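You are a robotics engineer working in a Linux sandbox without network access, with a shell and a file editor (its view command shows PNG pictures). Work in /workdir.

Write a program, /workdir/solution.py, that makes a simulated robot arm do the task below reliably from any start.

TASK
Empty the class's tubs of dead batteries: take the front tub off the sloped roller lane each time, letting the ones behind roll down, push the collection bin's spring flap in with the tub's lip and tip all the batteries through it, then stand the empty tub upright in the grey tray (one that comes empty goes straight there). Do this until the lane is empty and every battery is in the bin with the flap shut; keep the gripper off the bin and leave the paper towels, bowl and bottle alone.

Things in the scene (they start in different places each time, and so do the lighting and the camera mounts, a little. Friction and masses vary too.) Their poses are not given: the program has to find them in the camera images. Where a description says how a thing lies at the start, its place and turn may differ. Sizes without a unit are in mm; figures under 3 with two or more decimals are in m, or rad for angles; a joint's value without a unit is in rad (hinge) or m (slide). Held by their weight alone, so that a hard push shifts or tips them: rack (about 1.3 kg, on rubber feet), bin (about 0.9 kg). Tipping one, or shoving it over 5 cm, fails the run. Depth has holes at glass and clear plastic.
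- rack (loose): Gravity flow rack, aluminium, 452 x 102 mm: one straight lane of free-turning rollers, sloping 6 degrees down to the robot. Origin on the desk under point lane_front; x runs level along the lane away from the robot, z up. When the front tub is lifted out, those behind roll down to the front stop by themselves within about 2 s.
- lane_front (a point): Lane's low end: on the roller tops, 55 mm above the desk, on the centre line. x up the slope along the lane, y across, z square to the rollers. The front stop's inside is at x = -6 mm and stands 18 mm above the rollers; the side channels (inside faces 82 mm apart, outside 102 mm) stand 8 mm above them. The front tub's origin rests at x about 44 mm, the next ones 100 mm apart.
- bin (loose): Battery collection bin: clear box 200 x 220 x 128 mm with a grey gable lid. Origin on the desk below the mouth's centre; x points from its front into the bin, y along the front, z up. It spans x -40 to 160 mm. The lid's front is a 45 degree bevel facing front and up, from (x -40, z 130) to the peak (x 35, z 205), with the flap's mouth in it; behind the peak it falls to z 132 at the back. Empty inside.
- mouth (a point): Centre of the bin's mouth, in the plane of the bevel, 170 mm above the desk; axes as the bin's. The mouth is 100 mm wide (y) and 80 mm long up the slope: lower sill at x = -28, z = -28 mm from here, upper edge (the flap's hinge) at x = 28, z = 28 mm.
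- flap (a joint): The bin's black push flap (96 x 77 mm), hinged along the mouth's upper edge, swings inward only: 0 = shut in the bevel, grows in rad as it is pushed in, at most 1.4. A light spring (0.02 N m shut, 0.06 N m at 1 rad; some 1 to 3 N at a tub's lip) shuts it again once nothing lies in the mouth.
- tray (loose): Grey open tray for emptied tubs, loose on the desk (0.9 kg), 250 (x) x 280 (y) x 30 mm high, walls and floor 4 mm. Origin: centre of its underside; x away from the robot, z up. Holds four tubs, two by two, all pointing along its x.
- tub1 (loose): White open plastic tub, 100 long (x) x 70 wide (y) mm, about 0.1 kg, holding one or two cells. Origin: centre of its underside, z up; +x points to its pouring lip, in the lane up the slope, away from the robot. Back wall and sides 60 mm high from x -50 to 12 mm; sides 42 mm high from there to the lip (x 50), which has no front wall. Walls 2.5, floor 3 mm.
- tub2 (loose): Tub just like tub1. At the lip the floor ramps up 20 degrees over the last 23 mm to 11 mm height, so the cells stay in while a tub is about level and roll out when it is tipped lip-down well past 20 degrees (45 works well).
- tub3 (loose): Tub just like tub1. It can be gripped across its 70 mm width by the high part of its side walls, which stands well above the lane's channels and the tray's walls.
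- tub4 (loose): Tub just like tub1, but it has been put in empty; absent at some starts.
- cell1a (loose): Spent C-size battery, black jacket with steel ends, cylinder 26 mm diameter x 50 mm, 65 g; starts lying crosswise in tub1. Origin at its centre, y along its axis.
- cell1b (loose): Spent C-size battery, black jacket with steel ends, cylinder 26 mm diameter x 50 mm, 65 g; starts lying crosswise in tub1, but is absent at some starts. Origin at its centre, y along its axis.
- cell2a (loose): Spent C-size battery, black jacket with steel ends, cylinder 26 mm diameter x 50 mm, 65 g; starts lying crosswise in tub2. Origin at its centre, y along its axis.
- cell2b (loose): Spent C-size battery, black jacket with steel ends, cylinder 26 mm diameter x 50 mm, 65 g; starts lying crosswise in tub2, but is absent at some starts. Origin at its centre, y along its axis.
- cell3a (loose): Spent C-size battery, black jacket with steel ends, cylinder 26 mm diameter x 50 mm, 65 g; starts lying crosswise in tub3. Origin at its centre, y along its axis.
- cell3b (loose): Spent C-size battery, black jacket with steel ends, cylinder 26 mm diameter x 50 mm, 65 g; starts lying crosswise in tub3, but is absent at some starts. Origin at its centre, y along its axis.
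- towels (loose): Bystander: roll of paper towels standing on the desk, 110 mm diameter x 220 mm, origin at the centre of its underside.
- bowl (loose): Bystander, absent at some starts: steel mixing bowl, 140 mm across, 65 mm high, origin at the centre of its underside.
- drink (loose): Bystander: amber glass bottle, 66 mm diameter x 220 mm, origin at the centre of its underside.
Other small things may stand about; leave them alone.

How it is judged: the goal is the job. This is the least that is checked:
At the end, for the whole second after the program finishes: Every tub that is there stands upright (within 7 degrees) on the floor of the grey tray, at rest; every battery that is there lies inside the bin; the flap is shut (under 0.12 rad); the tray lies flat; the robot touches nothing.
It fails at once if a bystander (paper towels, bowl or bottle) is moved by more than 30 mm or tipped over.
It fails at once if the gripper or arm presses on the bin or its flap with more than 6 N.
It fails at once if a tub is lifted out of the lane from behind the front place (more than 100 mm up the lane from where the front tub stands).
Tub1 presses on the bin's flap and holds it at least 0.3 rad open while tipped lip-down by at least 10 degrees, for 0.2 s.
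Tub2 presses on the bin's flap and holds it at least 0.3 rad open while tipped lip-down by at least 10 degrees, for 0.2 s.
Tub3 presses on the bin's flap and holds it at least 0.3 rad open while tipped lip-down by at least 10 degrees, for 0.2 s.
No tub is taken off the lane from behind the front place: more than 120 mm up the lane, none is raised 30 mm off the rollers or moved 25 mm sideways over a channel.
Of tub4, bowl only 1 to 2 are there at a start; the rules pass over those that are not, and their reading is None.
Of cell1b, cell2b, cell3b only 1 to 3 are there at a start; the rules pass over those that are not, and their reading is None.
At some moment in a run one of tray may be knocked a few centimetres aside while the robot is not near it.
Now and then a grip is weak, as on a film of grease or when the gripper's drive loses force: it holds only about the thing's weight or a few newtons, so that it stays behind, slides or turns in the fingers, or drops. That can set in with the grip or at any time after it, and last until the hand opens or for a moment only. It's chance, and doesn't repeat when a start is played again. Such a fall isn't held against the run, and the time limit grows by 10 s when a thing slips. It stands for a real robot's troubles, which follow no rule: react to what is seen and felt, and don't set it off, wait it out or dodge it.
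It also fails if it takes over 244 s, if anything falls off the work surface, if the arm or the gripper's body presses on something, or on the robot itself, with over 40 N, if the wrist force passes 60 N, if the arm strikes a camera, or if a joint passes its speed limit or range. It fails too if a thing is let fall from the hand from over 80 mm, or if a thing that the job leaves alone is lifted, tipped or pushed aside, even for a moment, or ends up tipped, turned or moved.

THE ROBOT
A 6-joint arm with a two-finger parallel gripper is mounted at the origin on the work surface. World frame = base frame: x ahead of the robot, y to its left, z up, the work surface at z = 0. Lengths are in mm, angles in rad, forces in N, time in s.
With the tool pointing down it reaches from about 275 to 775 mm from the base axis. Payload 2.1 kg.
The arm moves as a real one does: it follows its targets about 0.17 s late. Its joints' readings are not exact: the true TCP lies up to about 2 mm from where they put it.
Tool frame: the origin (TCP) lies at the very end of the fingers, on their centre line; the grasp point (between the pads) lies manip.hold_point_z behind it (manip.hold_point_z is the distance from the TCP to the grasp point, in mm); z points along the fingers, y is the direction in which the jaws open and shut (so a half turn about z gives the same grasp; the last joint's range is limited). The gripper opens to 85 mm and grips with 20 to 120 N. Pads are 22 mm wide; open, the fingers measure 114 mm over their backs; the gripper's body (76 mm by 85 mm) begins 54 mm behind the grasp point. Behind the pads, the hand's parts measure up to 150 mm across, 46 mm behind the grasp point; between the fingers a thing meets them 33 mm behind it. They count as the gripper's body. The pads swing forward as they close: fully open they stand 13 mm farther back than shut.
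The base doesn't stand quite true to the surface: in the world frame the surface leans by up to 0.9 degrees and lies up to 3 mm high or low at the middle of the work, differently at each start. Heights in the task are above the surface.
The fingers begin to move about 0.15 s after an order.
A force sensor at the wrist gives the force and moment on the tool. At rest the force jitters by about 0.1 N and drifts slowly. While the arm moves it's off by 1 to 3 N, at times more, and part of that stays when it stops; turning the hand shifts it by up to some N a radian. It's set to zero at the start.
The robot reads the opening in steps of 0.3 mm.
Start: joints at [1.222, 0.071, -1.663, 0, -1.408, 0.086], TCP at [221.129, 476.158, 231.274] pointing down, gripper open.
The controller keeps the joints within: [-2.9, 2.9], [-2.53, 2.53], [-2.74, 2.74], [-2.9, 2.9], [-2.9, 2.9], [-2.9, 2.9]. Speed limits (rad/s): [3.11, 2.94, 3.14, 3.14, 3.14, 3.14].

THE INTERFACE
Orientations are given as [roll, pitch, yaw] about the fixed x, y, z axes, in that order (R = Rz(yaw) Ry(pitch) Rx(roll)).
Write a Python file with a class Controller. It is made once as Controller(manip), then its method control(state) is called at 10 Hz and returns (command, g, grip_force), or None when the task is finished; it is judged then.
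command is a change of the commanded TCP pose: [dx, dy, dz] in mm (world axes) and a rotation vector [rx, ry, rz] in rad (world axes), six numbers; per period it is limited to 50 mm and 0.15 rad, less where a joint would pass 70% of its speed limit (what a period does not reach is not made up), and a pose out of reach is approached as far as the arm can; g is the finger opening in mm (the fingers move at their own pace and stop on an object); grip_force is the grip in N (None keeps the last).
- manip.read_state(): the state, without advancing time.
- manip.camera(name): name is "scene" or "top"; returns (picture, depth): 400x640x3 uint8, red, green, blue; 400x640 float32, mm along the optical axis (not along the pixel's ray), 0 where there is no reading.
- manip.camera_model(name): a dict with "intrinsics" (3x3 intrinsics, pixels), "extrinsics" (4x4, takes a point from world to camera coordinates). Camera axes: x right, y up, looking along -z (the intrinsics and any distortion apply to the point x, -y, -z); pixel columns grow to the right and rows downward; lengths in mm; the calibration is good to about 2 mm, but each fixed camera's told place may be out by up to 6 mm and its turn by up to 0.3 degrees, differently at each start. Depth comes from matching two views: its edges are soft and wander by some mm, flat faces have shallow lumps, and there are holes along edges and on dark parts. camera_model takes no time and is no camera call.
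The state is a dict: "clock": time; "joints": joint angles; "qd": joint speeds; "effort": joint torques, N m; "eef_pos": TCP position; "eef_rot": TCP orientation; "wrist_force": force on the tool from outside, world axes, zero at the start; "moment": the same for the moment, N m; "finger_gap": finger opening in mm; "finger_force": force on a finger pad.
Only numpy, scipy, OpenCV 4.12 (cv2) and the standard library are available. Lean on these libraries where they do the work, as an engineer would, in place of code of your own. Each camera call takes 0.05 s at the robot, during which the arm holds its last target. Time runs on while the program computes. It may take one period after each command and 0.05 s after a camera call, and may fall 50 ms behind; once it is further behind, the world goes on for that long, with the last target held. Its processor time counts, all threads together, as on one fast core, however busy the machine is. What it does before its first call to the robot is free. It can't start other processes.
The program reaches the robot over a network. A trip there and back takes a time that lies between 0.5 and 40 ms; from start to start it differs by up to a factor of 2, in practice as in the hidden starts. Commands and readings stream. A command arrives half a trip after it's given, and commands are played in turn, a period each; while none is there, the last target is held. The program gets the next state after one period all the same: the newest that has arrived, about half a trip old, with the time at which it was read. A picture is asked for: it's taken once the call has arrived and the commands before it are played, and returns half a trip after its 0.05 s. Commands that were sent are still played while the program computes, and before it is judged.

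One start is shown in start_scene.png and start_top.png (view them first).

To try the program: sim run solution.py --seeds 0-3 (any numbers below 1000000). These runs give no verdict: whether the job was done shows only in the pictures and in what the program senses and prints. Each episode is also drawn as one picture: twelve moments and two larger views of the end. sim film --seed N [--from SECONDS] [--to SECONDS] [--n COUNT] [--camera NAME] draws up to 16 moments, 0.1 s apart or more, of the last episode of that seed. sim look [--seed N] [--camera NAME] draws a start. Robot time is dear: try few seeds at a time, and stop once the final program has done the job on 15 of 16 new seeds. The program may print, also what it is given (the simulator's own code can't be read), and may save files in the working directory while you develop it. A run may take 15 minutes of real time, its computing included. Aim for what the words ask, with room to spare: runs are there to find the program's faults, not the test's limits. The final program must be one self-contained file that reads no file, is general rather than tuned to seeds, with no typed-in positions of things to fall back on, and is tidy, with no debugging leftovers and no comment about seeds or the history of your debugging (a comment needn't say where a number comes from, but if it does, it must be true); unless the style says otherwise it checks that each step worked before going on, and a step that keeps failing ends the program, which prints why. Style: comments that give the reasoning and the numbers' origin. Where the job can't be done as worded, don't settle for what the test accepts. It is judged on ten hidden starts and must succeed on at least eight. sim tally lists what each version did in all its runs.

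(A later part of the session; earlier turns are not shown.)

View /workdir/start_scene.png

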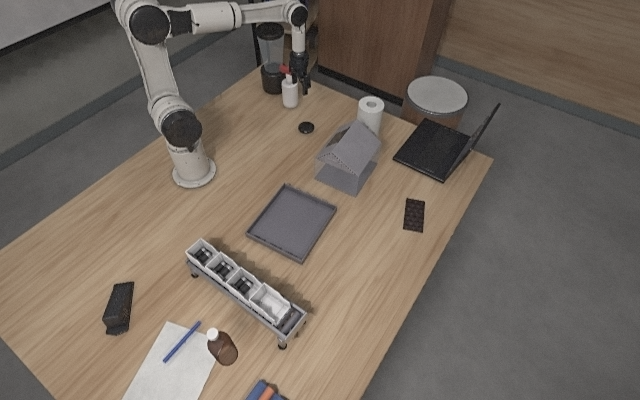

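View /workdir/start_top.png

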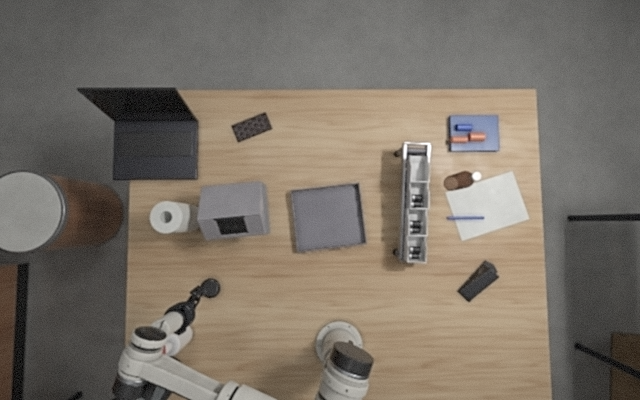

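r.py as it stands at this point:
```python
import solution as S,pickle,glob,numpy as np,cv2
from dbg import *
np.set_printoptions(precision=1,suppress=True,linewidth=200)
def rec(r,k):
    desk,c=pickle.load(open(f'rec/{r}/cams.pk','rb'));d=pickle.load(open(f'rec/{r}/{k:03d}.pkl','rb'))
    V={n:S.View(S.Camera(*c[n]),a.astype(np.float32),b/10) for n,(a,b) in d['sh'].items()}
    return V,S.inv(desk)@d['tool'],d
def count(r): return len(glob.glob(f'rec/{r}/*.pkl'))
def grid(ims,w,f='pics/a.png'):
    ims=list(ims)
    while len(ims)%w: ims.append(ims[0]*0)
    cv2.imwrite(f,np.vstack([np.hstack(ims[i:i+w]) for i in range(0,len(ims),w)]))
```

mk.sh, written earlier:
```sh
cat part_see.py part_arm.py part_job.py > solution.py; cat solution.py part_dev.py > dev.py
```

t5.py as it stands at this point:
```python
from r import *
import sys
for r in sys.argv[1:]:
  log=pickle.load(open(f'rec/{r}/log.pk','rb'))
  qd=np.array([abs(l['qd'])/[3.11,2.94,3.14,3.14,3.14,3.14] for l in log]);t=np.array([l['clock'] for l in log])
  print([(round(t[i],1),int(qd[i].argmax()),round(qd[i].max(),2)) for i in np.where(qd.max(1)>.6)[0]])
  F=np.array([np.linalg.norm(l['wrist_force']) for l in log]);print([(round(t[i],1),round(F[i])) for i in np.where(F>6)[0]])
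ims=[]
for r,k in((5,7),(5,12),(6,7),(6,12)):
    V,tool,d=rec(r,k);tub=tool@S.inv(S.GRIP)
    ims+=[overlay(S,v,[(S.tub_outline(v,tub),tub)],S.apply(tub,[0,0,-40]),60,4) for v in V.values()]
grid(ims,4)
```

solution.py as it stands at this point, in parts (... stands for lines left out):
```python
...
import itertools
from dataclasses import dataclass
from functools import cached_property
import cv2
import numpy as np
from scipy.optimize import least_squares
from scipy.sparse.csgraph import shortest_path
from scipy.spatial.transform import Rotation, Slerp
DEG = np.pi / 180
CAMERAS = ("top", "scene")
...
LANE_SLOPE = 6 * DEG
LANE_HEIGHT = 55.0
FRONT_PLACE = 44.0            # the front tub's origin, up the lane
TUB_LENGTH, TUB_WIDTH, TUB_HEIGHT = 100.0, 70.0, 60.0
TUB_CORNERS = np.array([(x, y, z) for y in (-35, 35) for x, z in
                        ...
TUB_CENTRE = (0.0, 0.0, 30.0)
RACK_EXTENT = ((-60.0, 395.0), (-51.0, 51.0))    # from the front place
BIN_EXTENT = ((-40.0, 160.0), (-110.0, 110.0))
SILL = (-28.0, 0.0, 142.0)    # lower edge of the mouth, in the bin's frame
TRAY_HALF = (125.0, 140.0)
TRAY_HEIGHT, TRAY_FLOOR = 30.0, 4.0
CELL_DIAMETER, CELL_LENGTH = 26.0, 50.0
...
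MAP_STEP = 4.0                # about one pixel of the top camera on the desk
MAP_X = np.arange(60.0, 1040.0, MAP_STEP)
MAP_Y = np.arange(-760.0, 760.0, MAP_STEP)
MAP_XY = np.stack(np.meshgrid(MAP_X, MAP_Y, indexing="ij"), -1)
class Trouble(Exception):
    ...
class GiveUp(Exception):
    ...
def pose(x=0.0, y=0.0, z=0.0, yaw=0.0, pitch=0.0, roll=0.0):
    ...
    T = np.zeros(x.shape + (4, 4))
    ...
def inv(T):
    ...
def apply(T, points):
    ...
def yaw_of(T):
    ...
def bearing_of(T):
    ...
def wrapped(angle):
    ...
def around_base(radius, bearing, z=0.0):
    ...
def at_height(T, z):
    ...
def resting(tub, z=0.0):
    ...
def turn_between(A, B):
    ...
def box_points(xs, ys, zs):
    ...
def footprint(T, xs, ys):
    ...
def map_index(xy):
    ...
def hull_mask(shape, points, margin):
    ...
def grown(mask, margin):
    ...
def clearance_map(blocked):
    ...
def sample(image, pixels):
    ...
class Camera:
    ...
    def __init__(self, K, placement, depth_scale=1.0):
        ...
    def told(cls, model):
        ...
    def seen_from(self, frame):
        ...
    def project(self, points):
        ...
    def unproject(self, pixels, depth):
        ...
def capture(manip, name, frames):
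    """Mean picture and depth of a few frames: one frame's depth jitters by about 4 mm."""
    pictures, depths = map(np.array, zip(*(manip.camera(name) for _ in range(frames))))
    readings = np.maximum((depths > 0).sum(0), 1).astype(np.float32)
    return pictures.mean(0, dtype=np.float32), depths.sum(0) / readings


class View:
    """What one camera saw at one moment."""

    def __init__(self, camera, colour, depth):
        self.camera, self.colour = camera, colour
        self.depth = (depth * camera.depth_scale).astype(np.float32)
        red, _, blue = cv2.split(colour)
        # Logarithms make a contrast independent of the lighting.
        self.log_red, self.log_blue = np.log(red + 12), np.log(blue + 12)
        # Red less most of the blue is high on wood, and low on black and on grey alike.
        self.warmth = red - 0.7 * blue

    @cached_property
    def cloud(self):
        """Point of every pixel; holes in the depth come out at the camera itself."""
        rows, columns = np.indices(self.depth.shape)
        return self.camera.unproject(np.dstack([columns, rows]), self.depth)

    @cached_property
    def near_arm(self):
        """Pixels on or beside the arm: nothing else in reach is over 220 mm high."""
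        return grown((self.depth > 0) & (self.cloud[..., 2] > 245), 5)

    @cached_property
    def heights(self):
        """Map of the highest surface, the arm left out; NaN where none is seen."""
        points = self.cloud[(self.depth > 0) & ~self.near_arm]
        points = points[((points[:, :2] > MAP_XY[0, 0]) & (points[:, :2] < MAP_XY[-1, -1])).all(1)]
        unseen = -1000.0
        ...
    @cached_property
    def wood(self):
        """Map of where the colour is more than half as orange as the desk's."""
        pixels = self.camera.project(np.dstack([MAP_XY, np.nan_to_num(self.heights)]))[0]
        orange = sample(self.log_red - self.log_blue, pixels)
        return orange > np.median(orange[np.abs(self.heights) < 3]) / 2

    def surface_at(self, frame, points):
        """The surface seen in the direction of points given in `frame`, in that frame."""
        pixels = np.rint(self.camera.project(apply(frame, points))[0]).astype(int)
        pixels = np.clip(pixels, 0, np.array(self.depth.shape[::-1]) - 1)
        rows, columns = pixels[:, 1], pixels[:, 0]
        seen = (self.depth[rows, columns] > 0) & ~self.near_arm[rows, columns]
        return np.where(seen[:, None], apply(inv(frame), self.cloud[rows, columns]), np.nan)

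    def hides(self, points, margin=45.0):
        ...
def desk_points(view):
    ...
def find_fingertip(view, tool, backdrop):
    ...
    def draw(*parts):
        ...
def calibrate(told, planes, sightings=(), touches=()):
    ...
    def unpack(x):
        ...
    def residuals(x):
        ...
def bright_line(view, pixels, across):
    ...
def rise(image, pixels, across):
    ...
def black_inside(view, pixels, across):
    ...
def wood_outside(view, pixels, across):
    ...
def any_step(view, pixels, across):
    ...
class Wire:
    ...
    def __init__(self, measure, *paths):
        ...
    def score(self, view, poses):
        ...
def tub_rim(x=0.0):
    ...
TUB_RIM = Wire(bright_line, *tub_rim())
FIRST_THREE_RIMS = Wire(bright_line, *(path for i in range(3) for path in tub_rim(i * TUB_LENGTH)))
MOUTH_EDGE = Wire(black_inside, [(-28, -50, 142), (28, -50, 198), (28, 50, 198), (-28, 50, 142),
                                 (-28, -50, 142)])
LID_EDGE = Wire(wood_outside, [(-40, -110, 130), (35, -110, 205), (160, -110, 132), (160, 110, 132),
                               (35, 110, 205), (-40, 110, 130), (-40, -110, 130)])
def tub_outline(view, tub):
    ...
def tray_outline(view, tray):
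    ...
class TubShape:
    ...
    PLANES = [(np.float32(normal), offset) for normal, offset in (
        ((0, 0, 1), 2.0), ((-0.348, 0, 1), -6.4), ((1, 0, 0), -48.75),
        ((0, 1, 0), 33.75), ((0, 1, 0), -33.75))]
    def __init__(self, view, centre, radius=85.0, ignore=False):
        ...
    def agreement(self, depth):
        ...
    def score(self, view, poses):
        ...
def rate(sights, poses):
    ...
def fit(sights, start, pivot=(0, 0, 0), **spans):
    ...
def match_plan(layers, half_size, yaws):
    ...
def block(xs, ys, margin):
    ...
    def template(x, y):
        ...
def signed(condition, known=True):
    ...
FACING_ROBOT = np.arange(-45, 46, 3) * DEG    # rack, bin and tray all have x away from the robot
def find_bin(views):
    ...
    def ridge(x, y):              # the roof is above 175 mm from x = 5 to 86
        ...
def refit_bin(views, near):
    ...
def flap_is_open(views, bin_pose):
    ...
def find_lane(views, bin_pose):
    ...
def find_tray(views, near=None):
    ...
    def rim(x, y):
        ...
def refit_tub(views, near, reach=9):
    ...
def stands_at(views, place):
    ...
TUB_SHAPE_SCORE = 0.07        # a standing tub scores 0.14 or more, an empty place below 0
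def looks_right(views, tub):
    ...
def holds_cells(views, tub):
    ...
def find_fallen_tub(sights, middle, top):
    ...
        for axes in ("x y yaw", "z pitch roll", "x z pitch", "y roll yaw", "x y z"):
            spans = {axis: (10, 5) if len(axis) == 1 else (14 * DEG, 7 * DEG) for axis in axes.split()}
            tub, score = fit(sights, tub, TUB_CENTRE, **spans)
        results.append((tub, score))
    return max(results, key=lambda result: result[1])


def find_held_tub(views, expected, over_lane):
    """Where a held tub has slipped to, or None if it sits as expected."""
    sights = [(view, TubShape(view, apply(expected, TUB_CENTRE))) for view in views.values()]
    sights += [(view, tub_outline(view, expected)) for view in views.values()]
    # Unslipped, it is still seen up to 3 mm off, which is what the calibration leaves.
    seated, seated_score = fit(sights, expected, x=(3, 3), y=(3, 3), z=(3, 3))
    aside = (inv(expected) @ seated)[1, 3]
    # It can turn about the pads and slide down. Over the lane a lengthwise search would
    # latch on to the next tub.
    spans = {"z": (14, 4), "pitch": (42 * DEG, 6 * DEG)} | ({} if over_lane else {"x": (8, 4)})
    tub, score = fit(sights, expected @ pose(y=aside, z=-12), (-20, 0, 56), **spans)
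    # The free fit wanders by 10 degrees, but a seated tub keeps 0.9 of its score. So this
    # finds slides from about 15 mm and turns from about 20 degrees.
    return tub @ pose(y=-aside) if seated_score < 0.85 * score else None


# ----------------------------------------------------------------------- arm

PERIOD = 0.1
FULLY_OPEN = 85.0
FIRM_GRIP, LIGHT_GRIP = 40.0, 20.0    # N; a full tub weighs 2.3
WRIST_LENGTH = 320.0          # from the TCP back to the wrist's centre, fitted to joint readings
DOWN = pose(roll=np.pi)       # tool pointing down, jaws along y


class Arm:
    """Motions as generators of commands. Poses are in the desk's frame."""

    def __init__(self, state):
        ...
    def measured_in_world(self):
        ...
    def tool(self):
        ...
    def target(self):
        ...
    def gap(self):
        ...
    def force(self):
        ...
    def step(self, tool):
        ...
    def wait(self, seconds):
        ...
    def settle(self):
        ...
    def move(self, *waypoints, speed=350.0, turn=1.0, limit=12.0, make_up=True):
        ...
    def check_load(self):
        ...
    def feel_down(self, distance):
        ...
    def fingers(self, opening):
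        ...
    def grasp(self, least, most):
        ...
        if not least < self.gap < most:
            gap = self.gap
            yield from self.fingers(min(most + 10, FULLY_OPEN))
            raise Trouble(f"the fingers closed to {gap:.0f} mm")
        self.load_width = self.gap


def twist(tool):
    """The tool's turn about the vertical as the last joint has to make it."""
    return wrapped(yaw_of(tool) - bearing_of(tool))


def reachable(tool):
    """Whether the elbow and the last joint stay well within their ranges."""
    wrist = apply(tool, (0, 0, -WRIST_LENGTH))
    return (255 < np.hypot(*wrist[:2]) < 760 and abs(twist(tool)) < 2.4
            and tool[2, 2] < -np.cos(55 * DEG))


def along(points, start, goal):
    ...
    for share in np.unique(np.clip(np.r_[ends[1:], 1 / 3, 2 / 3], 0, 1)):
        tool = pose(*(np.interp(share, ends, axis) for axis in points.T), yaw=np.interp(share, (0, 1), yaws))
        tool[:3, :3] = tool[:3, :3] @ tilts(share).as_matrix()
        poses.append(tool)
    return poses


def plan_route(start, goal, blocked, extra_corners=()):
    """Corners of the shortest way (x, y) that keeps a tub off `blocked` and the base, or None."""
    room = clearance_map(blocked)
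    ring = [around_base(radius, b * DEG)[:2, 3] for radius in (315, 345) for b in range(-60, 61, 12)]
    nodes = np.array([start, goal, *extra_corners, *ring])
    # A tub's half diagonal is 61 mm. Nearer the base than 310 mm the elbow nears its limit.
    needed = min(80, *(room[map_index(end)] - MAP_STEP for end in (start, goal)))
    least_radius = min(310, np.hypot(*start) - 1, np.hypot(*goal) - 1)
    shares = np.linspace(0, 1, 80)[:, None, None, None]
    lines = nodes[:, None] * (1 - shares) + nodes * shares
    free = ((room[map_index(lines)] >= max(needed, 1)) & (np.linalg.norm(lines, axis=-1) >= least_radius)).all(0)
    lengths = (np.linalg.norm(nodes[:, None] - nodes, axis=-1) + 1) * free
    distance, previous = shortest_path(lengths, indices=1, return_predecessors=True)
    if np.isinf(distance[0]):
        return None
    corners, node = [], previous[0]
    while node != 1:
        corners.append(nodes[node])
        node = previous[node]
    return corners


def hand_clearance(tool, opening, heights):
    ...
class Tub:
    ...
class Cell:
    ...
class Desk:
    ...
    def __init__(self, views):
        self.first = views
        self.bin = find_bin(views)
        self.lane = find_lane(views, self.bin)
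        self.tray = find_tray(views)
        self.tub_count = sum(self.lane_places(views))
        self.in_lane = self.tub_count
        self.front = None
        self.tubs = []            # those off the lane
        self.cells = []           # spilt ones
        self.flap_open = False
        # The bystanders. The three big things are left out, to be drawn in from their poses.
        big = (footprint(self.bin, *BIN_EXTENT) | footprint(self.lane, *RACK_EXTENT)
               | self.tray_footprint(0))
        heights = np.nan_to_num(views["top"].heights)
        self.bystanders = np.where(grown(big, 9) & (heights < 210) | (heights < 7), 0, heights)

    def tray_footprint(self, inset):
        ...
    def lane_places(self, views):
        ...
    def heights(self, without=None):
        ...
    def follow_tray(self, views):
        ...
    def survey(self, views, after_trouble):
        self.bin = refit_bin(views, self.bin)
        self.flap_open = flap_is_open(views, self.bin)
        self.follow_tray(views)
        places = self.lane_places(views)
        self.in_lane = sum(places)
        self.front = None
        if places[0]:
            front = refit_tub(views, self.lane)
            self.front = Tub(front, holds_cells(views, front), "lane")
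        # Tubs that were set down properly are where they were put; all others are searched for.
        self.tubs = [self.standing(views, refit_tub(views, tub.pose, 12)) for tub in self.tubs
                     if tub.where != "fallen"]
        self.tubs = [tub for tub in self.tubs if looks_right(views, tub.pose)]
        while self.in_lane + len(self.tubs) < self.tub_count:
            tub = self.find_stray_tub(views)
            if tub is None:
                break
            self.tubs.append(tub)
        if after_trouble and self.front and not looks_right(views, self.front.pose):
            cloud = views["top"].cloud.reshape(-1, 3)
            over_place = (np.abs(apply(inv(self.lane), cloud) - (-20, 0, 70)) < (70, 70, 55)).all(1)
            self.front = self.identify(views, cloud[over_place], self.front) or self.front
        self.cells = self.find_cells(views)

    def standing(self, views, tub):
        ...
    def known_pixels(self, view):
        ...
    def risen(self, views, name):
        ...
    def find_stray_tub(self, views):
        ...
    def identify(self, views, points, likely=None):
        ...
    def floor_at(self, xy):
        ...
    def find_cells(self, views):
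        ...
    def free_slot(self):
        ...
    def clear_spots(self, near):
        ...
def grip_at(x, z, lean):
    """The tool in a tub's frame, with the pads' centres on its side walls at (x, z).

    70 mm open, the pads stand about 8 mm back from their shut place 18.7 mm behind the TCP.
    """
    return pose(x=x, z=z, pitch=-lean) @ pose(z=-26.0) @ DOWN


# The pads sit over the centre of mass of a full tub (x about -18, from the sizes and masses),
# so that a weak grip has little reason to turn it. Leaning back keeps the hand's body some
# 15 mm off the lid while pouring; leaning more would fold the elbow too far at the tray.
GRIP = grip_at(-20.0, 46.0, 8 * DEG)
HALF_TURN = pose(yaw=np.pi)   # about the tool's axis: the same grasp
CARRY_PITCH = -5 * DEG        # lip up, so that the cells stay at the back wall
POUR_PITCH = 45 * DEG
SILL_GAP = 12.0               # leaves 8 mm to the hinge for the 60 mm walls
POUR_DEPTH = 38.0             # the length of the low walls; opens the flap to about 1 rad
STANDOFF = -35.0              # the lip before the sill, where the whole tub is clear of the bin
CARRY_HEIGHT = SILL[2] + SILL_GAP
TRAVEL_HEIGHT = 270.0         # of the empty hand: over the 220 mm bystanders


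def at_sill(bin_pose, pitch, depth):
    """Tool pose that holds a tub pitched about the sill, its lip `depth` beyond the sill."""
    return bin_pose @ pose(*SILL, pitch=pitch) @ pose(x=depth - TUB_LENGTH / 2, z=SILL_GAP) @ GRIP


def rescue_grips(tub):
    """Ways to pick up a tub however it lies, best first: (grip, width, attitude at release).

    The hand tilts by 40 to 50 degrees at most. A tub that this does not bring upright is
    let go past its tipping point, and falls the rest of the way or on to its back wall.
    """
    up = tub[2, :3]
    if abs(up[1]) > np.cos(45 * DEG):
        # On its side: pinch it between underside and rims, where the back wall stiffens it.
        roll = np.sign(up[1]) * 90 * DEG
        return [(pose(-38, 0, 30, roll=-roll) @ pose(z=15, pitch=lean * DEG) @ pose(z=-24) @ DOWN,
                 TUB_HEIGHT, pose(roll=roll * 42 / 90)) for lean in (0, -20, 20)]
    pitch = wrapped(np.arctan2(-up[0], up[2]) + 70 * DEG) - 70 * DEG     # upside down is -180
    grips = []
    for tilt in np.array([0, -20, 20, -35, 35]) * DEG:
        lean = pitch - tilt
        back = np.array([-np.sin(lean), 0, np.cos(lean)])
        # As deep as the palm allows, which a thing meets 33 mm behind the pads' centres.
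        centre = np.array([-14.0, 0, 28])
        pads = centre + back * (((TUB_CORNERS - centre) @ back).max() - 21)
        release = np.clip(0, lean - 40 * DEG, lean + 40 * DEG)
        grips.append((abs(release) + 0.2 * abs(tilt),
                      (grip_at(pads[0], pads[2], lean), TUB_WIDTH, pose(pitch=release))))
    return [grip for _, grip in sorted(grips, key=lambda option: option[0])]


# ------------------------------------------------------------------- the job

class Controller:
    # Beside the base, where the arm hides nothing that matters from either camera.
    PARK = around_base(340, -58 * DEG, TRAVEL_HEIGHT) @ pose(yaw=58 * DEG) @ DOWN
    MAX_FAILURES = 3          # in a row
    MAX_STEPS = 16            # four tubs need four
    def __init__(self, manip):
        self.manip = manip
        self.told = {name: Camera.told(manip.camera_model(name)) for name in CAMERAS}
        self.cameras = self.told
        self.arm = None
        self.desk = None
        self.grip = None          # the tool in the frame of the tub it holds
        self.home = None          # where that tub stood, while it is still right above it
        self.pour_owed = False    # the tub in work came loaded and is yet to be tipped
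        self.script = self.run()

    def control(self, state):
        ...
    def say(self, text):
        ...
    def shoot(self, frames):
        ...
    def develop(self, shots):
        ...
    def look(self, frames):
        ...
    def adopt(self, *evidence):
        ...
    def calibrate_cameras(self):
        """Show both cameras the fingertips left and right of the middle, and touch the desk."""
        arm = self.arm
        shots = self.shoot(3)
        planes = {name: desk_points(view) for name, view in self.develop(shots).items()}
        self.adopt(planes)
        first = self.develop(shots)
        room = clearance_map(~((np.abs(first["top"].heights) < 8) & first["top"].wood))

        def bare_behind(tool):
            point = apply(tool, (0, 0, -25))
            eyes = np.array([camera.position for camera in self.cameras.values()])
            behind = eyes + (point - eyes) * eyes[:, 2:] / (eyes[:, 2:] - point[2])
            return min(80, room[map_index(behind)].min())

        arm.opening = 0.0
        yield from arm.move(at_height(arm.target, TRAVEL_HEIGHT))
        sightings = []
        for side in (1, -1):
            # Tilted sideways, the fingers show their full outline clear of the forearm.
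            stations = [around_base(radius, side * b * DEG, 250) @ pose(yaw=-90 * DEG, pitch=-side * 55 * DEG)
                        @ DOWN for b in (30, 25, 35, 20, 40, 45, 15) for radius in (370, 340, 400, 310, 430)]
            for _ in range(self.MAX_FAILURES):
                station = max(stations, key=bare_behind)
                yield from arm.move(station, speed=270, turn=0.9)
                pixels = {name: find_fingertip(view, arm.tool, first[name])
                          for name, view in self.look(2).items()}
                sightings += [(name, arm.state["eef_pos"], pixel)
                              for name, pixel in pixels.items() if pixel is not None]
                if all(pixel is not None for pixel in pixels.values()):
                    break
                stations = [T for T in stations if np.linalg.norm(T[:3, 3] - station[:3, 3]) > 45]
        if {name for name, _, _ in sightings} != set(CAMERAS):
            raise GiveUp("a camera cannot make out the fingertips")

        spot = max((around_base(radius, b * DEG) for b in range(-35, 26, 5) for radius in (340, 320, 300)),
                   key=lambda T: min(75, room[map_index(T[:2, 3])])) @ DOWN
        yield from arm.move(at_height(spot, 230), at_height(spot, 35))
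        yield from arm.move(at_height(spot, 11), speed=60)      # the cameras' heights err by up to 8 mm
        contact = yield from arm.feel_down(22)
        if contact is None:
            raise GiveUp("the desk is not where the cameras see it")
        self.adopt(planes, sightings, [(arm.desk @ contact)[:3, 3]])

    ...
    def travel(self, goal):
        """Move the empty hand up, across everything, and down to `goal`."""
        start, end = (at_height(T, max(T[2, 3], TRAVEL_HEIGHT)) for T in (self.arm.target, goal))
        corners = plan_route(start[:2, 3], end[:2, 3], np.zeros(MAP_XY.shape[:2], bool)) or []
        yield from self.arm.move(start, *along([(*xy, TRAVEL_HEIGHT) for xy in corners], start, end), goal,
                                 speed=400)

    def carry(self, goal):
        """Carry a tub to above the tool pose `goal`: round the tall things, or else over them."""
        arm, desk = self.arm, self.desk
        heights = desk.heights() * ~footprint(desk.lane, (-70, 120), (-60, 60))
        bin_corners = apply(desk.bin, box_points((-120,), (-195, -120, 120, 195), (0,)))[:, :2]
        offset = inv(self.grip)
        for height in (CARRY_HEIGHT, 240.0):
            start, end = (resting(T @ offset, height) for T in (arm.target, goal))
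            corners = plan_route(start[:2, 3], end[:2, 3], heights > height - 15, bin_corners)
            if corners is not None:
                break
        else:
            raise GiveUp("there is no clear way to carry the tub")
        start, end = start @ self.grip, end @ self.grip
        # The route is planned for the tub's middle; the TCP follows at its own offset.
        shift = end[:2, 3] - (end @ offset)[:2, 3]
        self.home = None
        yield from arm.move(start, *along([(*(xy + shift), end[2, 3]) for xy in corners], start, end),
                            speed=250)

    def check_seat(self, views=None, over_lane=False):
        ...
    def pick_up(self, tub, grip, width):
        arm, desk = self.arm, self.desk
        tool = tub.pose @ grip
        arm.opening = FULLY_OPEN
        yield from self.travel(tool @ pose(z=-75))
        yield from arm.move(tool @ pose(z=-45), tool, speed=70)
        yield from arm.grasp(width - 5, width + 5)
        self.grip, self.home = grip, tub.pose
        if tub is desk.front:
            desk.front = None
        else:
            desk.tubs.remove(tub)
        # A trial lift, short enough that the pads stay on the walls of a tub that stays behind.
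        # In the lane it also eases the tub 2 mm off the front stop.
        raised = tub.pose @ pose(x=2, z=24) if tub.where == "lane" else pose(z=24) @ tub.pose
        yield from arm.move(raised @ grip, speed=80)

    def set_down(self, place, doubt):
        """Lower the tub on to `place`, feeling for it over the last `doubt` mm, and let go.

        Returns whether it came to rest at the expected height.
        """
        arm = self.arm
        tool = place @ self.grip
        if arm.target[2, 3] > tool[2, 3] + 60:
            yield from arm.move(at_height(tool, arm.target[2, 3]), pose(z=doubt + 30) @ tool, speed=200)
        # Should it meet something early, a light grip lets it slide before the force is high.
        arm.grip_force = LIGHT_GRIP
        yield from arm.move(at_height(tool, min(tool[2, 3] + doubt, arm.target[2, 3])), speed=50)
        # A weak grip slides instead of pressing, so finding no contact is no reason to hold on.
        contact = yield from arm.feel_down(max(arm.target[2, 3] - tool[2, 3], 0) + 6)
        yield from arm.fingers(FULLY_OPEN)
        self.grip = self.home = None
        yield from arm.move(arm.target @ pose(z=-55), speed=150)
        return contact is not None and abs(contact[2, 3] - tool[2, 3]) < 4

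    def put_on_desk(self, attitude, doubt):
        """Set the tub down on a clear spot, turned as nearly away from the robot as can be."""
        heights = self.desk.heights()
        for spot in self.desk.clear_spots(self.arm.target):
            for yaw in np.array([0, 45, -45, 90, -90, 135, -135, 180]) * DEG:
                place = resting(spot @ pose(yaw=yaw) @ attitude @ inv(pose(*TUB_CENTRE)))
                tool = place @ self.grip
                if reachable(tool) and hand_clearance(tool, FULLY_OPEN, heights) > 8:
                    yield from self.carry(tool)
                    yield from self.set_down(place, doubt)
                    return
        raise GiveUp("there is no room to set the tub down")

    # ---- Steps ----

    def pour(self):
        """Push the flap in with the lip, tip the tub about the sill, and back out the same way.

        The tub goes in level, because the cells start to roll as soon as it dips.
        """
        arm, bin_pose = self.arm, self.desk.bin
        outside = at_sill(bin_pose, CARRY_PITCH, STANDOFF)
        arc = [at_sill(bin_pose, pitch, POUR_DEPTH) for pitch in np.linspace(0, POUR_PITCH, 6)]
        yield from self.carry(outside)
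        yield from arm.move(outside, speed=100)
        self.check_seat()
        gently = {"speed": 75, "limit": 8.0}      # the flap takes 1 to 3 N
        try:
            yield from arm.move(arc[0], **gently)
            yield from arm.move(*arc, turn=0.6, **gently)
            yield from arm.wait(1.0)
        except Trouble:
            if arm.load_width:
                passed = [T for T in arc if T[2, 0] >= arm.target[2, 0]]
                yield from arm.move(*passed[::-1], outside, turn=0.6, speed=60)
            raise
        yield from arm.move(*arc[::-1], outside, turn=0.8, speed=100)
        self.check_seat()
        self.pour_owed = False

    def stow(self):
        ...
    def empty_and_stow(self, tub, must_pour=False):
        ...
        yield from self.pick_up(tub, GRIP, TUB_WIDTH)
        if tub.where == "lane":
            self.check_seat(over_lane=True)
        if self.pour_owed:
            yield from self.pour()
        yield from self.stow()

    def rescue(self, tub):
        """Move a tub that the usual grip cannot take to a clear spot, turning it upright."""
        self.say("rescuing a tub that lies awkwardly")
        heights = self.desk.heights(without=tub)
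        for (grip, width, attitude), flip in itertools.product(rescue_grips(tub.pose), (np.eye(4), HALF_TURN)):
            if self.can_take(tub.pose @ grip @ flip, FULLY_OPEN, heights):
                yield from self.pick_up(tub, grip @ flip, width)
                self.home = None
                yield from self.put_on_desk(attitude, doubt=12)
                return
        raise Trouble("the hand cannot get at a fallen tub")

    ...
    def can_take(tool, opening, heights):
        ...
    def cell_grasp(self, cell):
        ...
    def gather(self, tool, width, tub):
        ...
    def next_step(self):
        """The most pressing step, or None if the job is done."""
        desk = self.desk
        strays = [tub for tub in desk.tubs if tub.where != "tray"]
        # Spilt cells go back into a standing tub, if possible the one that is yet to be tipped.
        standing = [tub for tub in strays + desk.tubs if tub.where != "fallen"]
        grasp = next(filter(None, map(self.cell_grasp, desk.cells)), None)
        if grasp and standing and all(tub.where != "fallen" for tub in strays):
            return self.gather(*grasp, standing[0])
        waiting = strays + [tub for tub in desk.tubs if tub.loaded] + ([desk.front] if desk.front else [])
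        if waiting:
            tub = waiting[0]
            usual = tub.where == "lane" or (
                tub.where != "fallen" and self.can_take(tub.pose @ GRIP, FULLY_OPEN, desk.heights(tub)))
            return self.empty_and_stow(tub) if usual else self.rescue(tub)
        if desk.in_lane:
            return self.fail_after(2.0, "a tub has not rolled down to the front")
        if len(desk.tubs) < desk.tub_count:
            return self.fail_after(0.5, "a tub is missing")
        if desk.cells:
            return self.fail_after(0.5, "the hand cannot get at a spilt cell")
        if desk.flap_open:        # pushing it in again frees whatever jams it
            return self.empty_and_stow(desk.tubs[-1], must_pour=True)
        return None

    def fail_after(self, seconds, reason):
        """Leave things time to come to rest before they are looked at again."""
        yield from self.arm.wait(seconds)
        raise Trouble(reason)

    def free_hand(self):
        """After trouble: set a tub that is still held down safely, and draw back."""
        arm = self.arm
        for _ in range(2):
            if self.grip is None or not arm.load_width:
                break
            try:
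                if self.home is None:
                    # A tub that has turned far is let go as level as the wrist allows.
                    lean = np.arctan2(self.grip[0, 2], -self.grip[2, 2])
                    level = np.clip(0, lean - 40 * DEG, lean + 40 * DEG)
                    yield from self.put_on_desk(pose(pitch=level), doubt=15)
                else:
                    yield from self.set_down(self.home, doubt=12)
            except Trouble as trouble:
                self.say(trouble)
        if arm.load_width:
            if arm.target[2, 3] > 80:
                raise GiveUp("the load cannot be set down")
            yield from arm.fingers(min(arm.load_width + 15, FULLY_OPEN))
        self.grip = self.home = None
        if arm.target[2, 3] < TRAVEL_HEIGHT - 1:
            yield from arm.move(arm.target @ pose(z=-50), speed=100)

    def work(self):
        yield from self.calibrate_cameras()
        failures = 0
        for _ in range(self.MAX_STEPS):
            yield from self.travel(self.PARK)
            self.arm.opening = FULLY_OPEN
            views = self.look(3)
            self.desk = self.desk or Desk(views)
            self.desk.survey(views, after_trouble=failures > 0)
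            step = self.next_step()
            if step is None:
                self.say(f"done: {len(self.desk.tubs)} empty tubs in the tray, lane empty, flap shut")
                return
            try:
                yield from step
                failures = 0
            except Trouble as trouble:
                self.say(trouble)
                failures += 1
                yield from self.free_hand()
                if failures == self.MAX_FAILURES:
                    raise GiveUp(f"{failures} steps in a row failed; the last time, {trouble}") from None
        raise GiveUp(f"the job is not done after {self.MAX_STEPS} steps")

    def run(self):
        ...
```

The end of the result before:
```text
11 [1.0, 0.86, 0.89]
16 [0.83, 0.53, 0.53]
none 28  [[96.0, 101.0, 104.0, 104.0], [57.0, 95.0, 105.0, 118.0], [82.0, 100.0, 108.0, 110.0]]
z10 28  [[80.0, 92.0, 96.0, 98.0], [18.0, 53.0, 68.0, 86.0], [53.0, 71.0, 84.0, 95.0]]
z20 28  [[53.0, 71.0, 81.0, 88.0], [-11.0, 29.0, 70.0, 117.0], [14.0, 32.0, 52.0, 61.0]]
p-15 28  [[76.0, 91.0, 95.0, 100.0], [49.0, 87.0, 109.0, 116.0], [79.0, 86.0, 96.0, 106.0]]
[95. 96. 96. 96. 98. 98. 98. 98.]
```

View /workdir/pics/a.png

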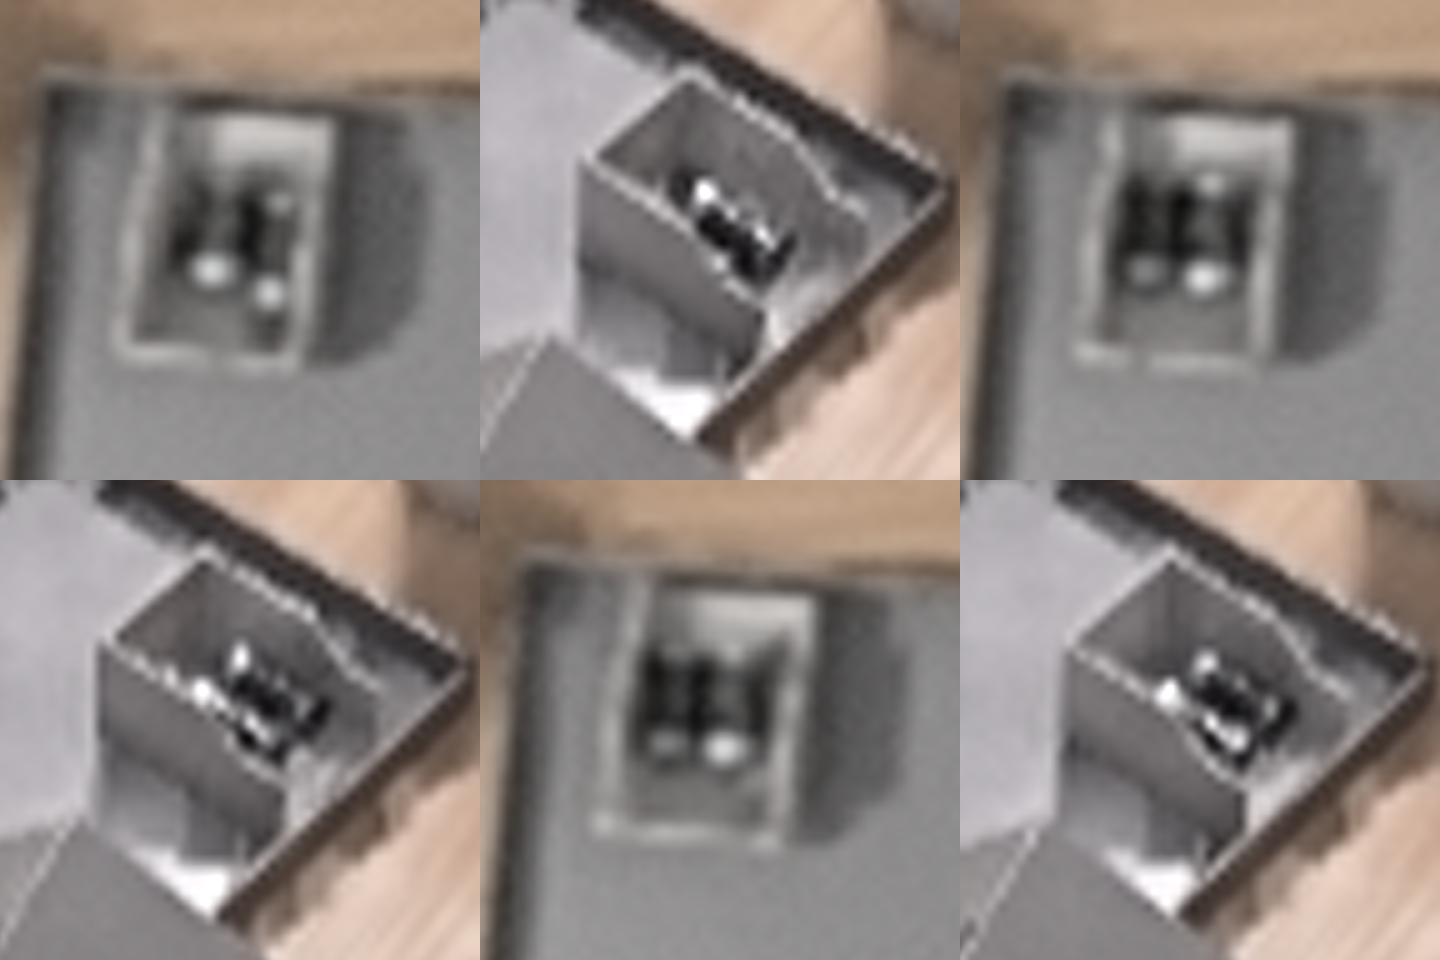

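```bash
cd /workdir; cat > t8.py <<'E'
from r import *
from scipy.optimize import least_squares
from scipy.spatial.transform import Rotation as Rot
log=sum([pickle.load(open(f'rec/{r}/log.pk','rb')) for r in range(8)],[])[::3]
Q=np.array([l['joints'] for l in log]);X=np.array([l['eef_pos'] for l in log]);R=Rot.from_euler('xyz',[l['eef_rot'] for l in log]).as_matrix()
P=S.pose
def f(p):
    T=P(z=p[0],yaw=Q[:,0])@P(x=p[6],y=p[7],pitch=Q[:,1])@P(z=p[1],pitch=-Q[:,2])@P(x=p[5],z=p[2],yaw=Q[:,3])@P(y=p[3],pitch=-Q[:,4])@P(z=p[4])
    return (T[:,:3,3]-X).ravel()
r=least_squares(f,[290,350,490,-44,320,0,0,0]);print(r.x,abs(r.fun).max())
W=X-R[:,:,2]*r.x[4];d=np.linalg.norm(W-[0,0,r.x[0]],axis=1)
for q in(-2.62,-2.55,-2.4,-.8,-.6,-.4,-.25):
    m=abs(Q[:,2]-q)<.04;print(q,d[m].min() if m.any() else 0,d[m].max() if m.any() else 0)
exec(open('t7.py').read().split('out={}')[0])
D=S.Desk(rec(10,3)[0])
V,tool,dd=rec(10,4);print(dd['gap'],dd['t'],test(V,tool@S.inv(S.GRIP)))
V,tool,dd=rec(10,count(10)-1);T=S.refit_tub(V,D.lane);print(S.inv(D.lane)@T)
for ms in('rim','all'):
  sights=[(v,m) for v in V.values() for m in(S.TUB_RIM,S.TubShape(v,S.apply(T,S.TUB_CENTRE)))[:1+(ms=='all')]]
  s0=S.fit(sights,T,x=(3,3),z=(3,3))[1]
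  for st in(T,D.lane):
    Pp,s=S.fit(sights,st@S.pose(x=-4,z=10),x=(16,4),z=(12,3),pitch=(.28,.07),y=(6,3));d_=S.inv(D.lane)@Pp;print(ms,s0,s,d_[:3,3],np.degrees(-np.arcsin(d_[2,0])))
E
python3 t8.py
```

```text
[291.  346.4 505.3 -54.  323.3   0.   -0.    8.7] 5.684341886080801e-13
-2.62 271.40657247518993 288.9043465533086
-2.55 282.66043394442215 322.21185747875353
-2.4 331.38552263672796 361.1737049859071
-0.8 776.4733254758007 787.2263197188906
-0.6 808.2625492709395 808.3627532380102
-0.4 830.9745969481728 834.4464557968748
-0.25 842.4428586108052 845.7111858596165
76.045 23.8667 [np.float64(0.88791749745027), np.float32(0.22120404), np.float64(0.39890772503266503)]
[[ 1.   0.1 -0.   2.3]
 [-0.1  1.  -0.   0.4]
 [-0.  -0.   1.  -0. ]
 [ 0.   0.   0.   1. ]]
rim 0.33558375 0.36762142 [-7.8 -0.4  8.9] 9.024085273310467
rim 0.33558375 0.4529147 [-10.   -1.9  10. ] 11.53077562700782
all 0.26179348221180987 0.28047714152264736 [-7.3 -0.4  9.3] 8.522747202570995
all 0.26179348221180987 0.33105312102890777 [-8.5 -2.2 11.1] 11.029437556268347
```

```bash
cd /workdir; python3 - <<'E'
def rep(s,a,b):
    assert s.count(a)==1,(a,s.count(a)); return s.replace(a,b)
s=open('part_see.py').read()
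a=s.index("def find_held_tub")
s=s[:a]+'''def find_front_tub(views, lane):
    """Pose of the front tub: on the rollers or, after a slip, with its back up on the stop."""
    flat = refit_tub(views, lane)
    sights = [(view, model) for view in views.values()
              for model in (TUB_RIM, TubShape(view, apply(lane, TUB_CENTRE)))]
    # The stop is 18 mm high, which dips a tub resting on it by about 11 degrees.
    perched, score = fit(sights, lane @ pose(x=-10, z=10, pitch=11 * DEG),
                         x=(12, 4), y=(6, 3), z=(3, 3), pitch=(3 * DEG, 3 * DEG))
    return perched if score > 1.1 * fit(sights, flat, x=(3, 3), z=(3, 3))[1] else flat


def find_held_tub(views, expected, over_lane):
    """Where a held tub has slipped to, or None if it sits as expected.

    This finds slides from about 15 mm and turns from about 20 degrees.
    """
    sights = [(view, TubShape(view, apply(expected, TUB_CENTRE))) for view in views.values()]
    # It can turn about the pads and slide down. Over the lane its outline is lost against
    # the rack but its rim is clear, and a lengthwise search would latch on to the next tub.
    sights += [(view, TUB_RIM if over_lane else tub_outline(view, expected)) for view in views.values()]
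    spans = {"z": (14, 4)} | ({"pitch": (18 * DEG, 6 * DEG)} if over_lane else
                              {"pitch": (42 * DEG, 6 * DEG), "x": (8, 4)})
    # Unslipped, it is still seen up to 3 mm off, which is what the calibration leaves.
    seated, seated_score = fit(sights, expected, x=(3, 3), y=(3, 3), z=(3, 3))
    aside = (inv(expected) @ seated)[1, 3]
    tub, score = fit(sights, expected @ pose(y=aside, z=-12), (-20, 0, 56), **spans)
    # A seated tub keeps 0.9 of the free fit's score by its outline, and 0.8 by its rim.
    return tub @ pose(y=-aside) if seated_score < (0.7 if over_lane else 0.85) * score else None
'''
s=rep(s,'''    def surface_at(''','''    @cached_property
    def raised(self):
        """Map of what stands on the desk. The median removes the depth's speckle."""
        return cv2.medianBlur(np.nan_to_num(self.heights), 5) > 7

    def surface_at(''')
open('part_see.py','w').write(s)

s=open('part_arm.py').read()
s=rep(s,"WRIST_LENGTH = 320.0          # from the TCP back to the wrist's centre, fitted to joint readings\n","""# Fitted to the arm's joint readings: the elbow is straight with the wrist 852 mm from the
# shoulder, and at its limit at about 235 mm.
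SHOULDER = (0.0, 0.0, 291.0)
WRIST_LENGTH = 323.0          # from the TCP back to the wrist
REACH = (260.0, 820.0)
""")
s=rep(s,'''    wrist = apply(tool, (0, 0, -WRIST_LENGTH))
    return (255 < np.hypot(*wrist[:2]) < 760 and abs(twist(tool)) < 2.4
            and tool[2, 2] < -np.cos(55 * DEG))''','''    wrist = apply(tool, (0, 0, -WRIST_LENGTH))
    return (REACH[0] < np.linalg.norm(wrist - SHOULDER) < REACH[1] and np.hypot(*wrist[:2]) > 190
            and abs(twist(tool)) < 2.4)''')
s=rep(s,'''def plan_route(start, goal, blocked, extra_corners=()):
    """Corners of the shortest way (x, y) that keeps a tub off `blocked` and the base, or None."""''','''def plan_route(start, goal, blocked, least_radius, extra_corners=()):
    """Corners (x, y) of the shortest way that keeps a tub off `blocked`, or None.

    It stays `least_radius` from the base, unless it starts or ends nearer.
    """''')
s=rep(s,"[around_base(radius, b * DEG)[:2, 3] for radius in (315, 345) for b in range(-60, 61, 12)]","[around_base(least_radius + more, b * DEG)[:2, 3] for more in (5, 35) for b in range(-60, 61, 12)]")
s=rep(s,"    # A tub's half diagonal is 61 mm. Nearer the base than 310 mm the elbow nears its limit.\n","    # A tub's half diagonal is 61 mm; the rest is for the rounding of the corners.\n")
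s=rep(s,"min(310, np.hypot","min(least_radius, np.hypot")
s=rep(s,"        trail" if 0 else "def twist(tool):",'''def lean_of(tool):
    """How far the hand leans back, towards -x of the frame it is given in."""
    return np.arctan2(tool[0, 2], -tool[2, 2])


def twist(tool):''')
open('part_arm.py','w').write(s)

s=open('part_job.py').read()
s=rep(s,"(heights < 210) | (heights < 7), 0, heights)","(heights < 210) | ~views[\"top\"].raised, 0, heights)")
s=rep(s,"front = refit_tub(views, self.lane)","front = find_front_tub(views, self.lane)")
s=rep(s,'''clearance_map(~((np.abs(first["top"].heights) < 8) & first["top"].wood))''','''clearance_map(first["top"].raised | np.isnan(first["top"].heights) | ~first["top"].wood)''')
a=s.index("# The pads sit over the centre");b=s.index("def rescue_grips")
s=s[:a]+'''HALF_TURN = pose(yaw=np.pi)   # about the tool's axis: the same grasp
CARRY_PITCH = -5 * DEG        # lip up, so that the cells stay at the back wall
CARRY_HEIGHT = SILL[2] + 12   # the height at which a tub enters the mouth
TRAVEL_HEIGHT = 270.0         # of the empty hand: over the 220 mm bystanders
# The pads sit over the centre of mass of a full tub (x about -18, from the sizes and masses),
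# so that a weak grip has little reason to turn it. Leaning back by 8 degrees keeps the hand
# some 15 mm off the lid while pouring, and still suits a tray that is close to the base.
GRIP_X, GRIP_Z, LEAST_LEAN = -20.0, 46.0, 8


def pouring_arc(bin_pose, last_pitch):
    """Poses of a tub that tips about the sill, from level to `last_pitch` degrees.

    Up to 45 degrees the 38 mm of low wall are inside, which opens the flap to about 1 rad,
    and the underside clears the sill by 12 mm. Beyond that the hinge comes round to the
    high walls and the fingers, so the tub draws back and closer to the sill.
    """
    arc = []
    for pitch in np.linspace(0, last_pitch, 11):
        depth, gap = np.interp(pitch, (45, 70), (38, 12)), np.interp(pitch, (45, 70), (12, 7))
        arc.append(bin_pose @ pose(*SILL, pitch=pitch * DEG) @ pose(x=depth - TUB_LENGTH / 2, z=gap))
    return arc


def plan_pour(bin_pose, steep):
    """The grip and the arc for a pour. A far bin takes more lean, to keep the wrist in reach.

    Cells lying crosswise roll out at 45 degrees. Those that a fall has turned lengthwise
    stay, and need a steep pour, for which the hand must hold the tub farther back.
    """
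    for last_pitch in range(70 if steep else 45, 39, -5):
        arc = pouring_arc(bin_pose, last_pitch)
        for lean in range(LEAST_LEAN, 25, 2):
            grip = grip_at(-33.0 if last_pitch > 45 else GRIP_X, GRIP_Z, lean * DEG)
            if all(reachable(tub @ grip) for tub in arc):
                return grip, arc
    raise GiveUp("the bin is out of reach")


'''+s[b:]
s=rep(s,"np.zeros(MAP_XY.shape[:2], bool)) or []","np.zeros(MAP_XY.shape[:2], bool), 310) or []")
s=rep(s,"heights > height - 15, bin_corners)","heights > height - 15, least_radius, bin_corners)")
s=rep(s,"        offset = inv(self.grip)\n","""        offset = inv(self.grip)
        # The more the hand leans back, the nearer the base its wrist is.
        least_radius = 265 + WRIST_LENGTH * np.sin(np.clip(lean_of(self.grip), 8 * DEG, 25 * DEG))
""")
s=rep(s,"self.home = None          # where that tub stood, while it is still right above it","self.over_home = False    # that tub is still right above where it stood")
s=rep(s,"        self.home = None\n        yield from arm.move(start,","        self.over_home = False\n        yield from arm.move(start,")
s=rep(s,"self.grip, self.home = grip, tub.pose","self.grip, self.over_home = grip, True")
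s=rep(s,"                self.home = None\n                yield from self.put_on_desk","                yield from self.put_on_desk")
s=rep(s,"pose(x=2, z=24) if","pose(x=2, z=TRIAL_LIFT) if");s=rep(s,"pose(z=24) @ tub.pose","pose(z=TRIAL_LIFT) @ tub.pose")
s=rep(s,"        # A trial lift, short enough that the pads stay on the walls of a tub that stays behind.\n        # In the lane it also eases","        # In the lane the lift also eases")
s=rep(s,"TRAVEL_HEIGHT = 270.0","TRIAL_LIFT = 24.0             # the pads (32 mm down the walls) stay on a tub that stays behind\nTRAVEL_HEIGHT = 270.0")
a=s.index("        # Should it meet something");b=s.index("    def put_on_desk")
s=s[:a]+'''        # Should it meet something early, a light grip lets it slide before the force is high.
        arm.grip_force = LIGHT_GRIP
        yield from arm.move(pose(z=doubt) @ tool, speed=50)
        contact = yield from self.land(doubt + 6)
        return contact is not None and abs(contact[2, 3] - tool[2, 3]) < 4

    def land(self, distance):
        """Creep down until the tub rests, let go and draw back; the tool at contact, or None."""
        arm = self.arm
        # A weak grip slides instead of pressing, so finding no contact is no reason to hold on.
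        contact = yield from arm.feel_down(distance)
        yield from arm.fingers(FULLY_OPEN)
        self.grip = None
        yield from arm.move(arm.target @ pose(z=-55), speed=150)
        return contact

'''+s[b:]
a=s.index("    def pour(self)");b=s.index("    def stow")
s=s[:a]+'''    def pour(self, tub_arc):
        """Push the flap in with the lip, tip the tub about the sill, and back out the same way.

        The tub goes in level, because the cells start to roll as soon as it dips.
        """
        arm = self.arm
        arc = [tub @ self.grip for tub in tub_arc]
        # With the lip 35 mm before the sill, the whole tub is clear of the bin.
        outside = (self.desk.bin @ pose(*SILL, pitch=CARRY_PITCH)
                   @ pose(x=-35 - TUB_LENGTH / 2, z=CARRY_HEIGHT - SILL[2]) @ self.grip)
        yield from self.carry(outside)
        yield from arm.move(outside, speed=100)
        self.check_seat()
        gently = {"speed": 75, "limit": 8.0}      # the flap takes 1 to 3 N
        try:
            yield from arm.move(arc[0], **gently)
            yield from arm.move(*arc, turn=0.6, **gently)
            yield from arm.wait(1.0)
        except Trouble:
            if arm.load_width:
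                passed = [tool for tool in arc if tool[2, 0] >= arm.target[2, 0]]
                yield from arm.move(*passed[::-1], outside, turn=0.6, speed=60)
            raise
        yield from arm.move(*arc[::-1], outside, turn=0.8, speed=100)
        self.check_seat()
        self.pour_owed = False

'''+s[b:]
a=s.index("    def stow");b=s.index("    def rescue(self")
s=s[:a]+'''    def place_in_tray(self):
        """The next free place, and the tub's pose as it is set down there."""
        place = self.desk.free_slot()
        if place is None:
            raise Trouble("there is no free place in the tray")
        # Close to the base, setting the tub down lip first keeps the wrist farther out.
        for dip in range(0, 25, 3):
            tub = resting(place @ pose(pitch=dip * DEG), TRAY_FLOOR)
            if reachable(tub @ self.grip):
                return place, tub
        raise Trouble("the tray is out of reach")

    def stow(self):
        yield from self.carry(self.place_in_tray()[1] @ self.grip)
        # The tray may have been knocked while the arm was away, so look once it is there.
        views = self.look(2)
        self.check_seat(views)
        self.desk.follow_tray(views)
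        place, tub = self.place_in_tray()
        if (yield from self.set_down(tub, doubt=8)):        # if not, the survey will search for it
            self.desk.tubs.append(Tub(place, where="tray"))

    def empty_and_stow(self, tub, grip, arc):
        self.pour_owed |= tub.loaded or self.desk.flap_open
        self.say(f"taking {'a loaded' if tub.loaded else 'an empty'} tub from the {tub.where}")
        yield from self.pick_up(tub, grip, TUB_WIDTH)
        if tub.where == "lane":
            self.check_seat(over_lane=True)
        if self.pour_owed:
            yield from self.pour(arc)
        yield from self.stow()

'''+s[b:]
a=s.index("        waiting = strays + [tub");b=s.index("    def fail_after")
s=s[:a]+'''        waiting = strays + [tub for tub in desk.tubs if tub.loaded] + ([desk.front] if desk.front else [])
        if not waiting:
            if desk.in_lane:
                return self.fail_after(2.0, "a tub has not rolled down to the front")
            if len(desk.tubs) < desk.tub_count:
                return self.fail_after(0.5, "a tub is missing")
            if desk.cells:
                return self.fail_after(0.5, "the hand cannot get at a spilt cell")
            if not desk.flap_open:
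                return None
            waiting = desk.tubs[::-1]             # pushing the flap in again frees what jams it
        tub = waiting[0]
        if tub.where == "tray":
            self.repours += 1
            if self.repours > self.MAX_FAILURES:
                raise GiveUp("a cell stays in its tub or in the flap, however often it is tipped")
        grip, arc = plan_pour(desk.bin, steep=tub.loaded and tub.where != "lane")
        if not (tub.loaded or self.pour_owed or desk.flap_open):
            grip = grip_at(GRIP_X, GRIP_Z, LEAST_LEAN * DEG)
        if tub.where == "lane" or (tub.where != "fallen"
                                   and self.can_take(tub.pose @ grip, FULLY_OPEN, desk.heights(tub))):
            return self.empty_and_stow(tub, grip, arc)
        return self.rescue(tub)

'''+s[b:]
s=rep(s,"        self.script = self.run()","        self.repours = 0\n        self.script = self.run()")
a=s.index("                if self.home is None:");b=s.index("            except Trouble as trouble:\n                self.say(trouble)\n        if arm")
s=s[:a]+'''                if self.over_home:
                    yield from self.land(TRIAL_LIFT)
                else:
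                    # A tub that has turned far is let go as level as the wrist allows.
                    lean = lean_of(self.grip)
                    level = np.clip(0, lean - 40 * DEG, lean + 40 * DEG)
                    yield from self.put_on_desk(pose(pitch=level), doubt=15)
'''+s[b:]
s=rep(s,"        self.grip = self.home = None\n        if arm.target","        self.grip = None\n        if arm.target")
s=rep(s,'''        yield from self.travel(tool @ pose(z=-75))''','''        yield from self.travel(tool @ pose(z=-75))''')
open('part_job.py','w').write(s)
E
sh mk.sh; grep -n "home" solution.py; cat >> r.py <<'E'
S.GRIP=S.grip_at(-20,46,8*S.DEG)
E
cat > t9.py <<'E'
from r import *
for x in(425,480,540,590):
  for y in(-100,50,300,430):
    o=[]
    for yaw in(-10,10):
     for st in(0,1):
      g,arc=S.plan_pour(S.pose(x,y,0,yaw*S.DEG),st);o.append((round(S.lean_of(g)/S.DEG),round(np.degrees(-np.arcsin(arc[-1][2,0])))))
    print(x,y,o)
n=0
for r in (1,2,3,4,5,6,7,9,10,11):
  D=S.Desk(rec(r,3)[0]);print(r,[s[:2,3].round().tolist() for s in D.clear_spots(D.bin)[:2]],len(D.clear_spots(D.bin)))
  for k in range(3,count(r)):
    V,tool,d=rec(r,k)
    if tool[1,3]<-250 and tool[2,3]>200 and S.stands_at(V,D.lane):
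        T=S.inv(D.lane)@S.find_front_tub(V,D.lane);n+=1
        if T[2,3]>1: print('perched',r,k,T[:3,3])
print(n)
E
python3 t9.py
```

```text
1155:        self.over_home = False    # that tub is still right above where it stood
1255:        self.over_home = False
1274:        self.grip, self.over_home = grip, True
1474:                if self.over_home:
425 -100 [(8, 45), (8, 70), (8, 45), (8, 70)]
425 50 [(8, 45), (8, 70), (8, 45), (8, 70)]
425 300 [(8, 45), (8, 70), (8, 45), (8, 70)]
425 430 [(8, 45), (8, 70), (8, 45), (16, 70)]
480 -100 [(8, 45), (8, 70), (8, 45), (8, 70)]
480 50 [(8, 45), (8, 70), (8, 45), (8, 70)]
480 300 [(8, 45), (8, 70), (8, 45), (8, 70)]
480 430 [(8, 45), (18, 70), (8, 45), (20, 60)]
540 -100 [(8, 45), (8, 70), (8, 45), (8, 70)]
540 50 [(8, 45), (8, 70), (8, 45), (8, 70)]
540 300 [(8, 45), (18, 70), (8, 45), (22, 65)]
540 430 [(12, 45), (22, 55), (20, 45), (24, 50)]
590 -100 [(8, 45), (20, 65), (8, 45), (22, 70)]
590 50 [(8, 45), (22, 70), (8, 45), (24, 70)]
590 300 [(8, 45), (24, 60), (14, 45), (24, 55)]
590 430 [(20, 40), (20, 40), (24, 40), (24, 40)]
1 [[389.0, 389.0], [386.0, 460.0]] 82
2 [[305.0, 364.0], [289.0, 345.0]] 115
3 [[273.0, 326.0], [265.0, 265.0]] 63
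4 [[402.0, 337.0], [389.0, 389.0]] 144
5 [[282.0, 103.0], [272.0, 127.0]] 89
6 [[295.0, 137.0], [290.0, 78.0]] 85
7 [[338.0, -91.0], [340.0, -158.0]] 58
9 [[400.0, 0.0], [419.0, -74.0]] 109
10 [[354.0, 354.0], [305.0, 364.0]] 53
perched 10 17 [-8.3 -2.3 10.8]
11 [[246.0, 172.0], [230.0, 193.0]] 35
44
```

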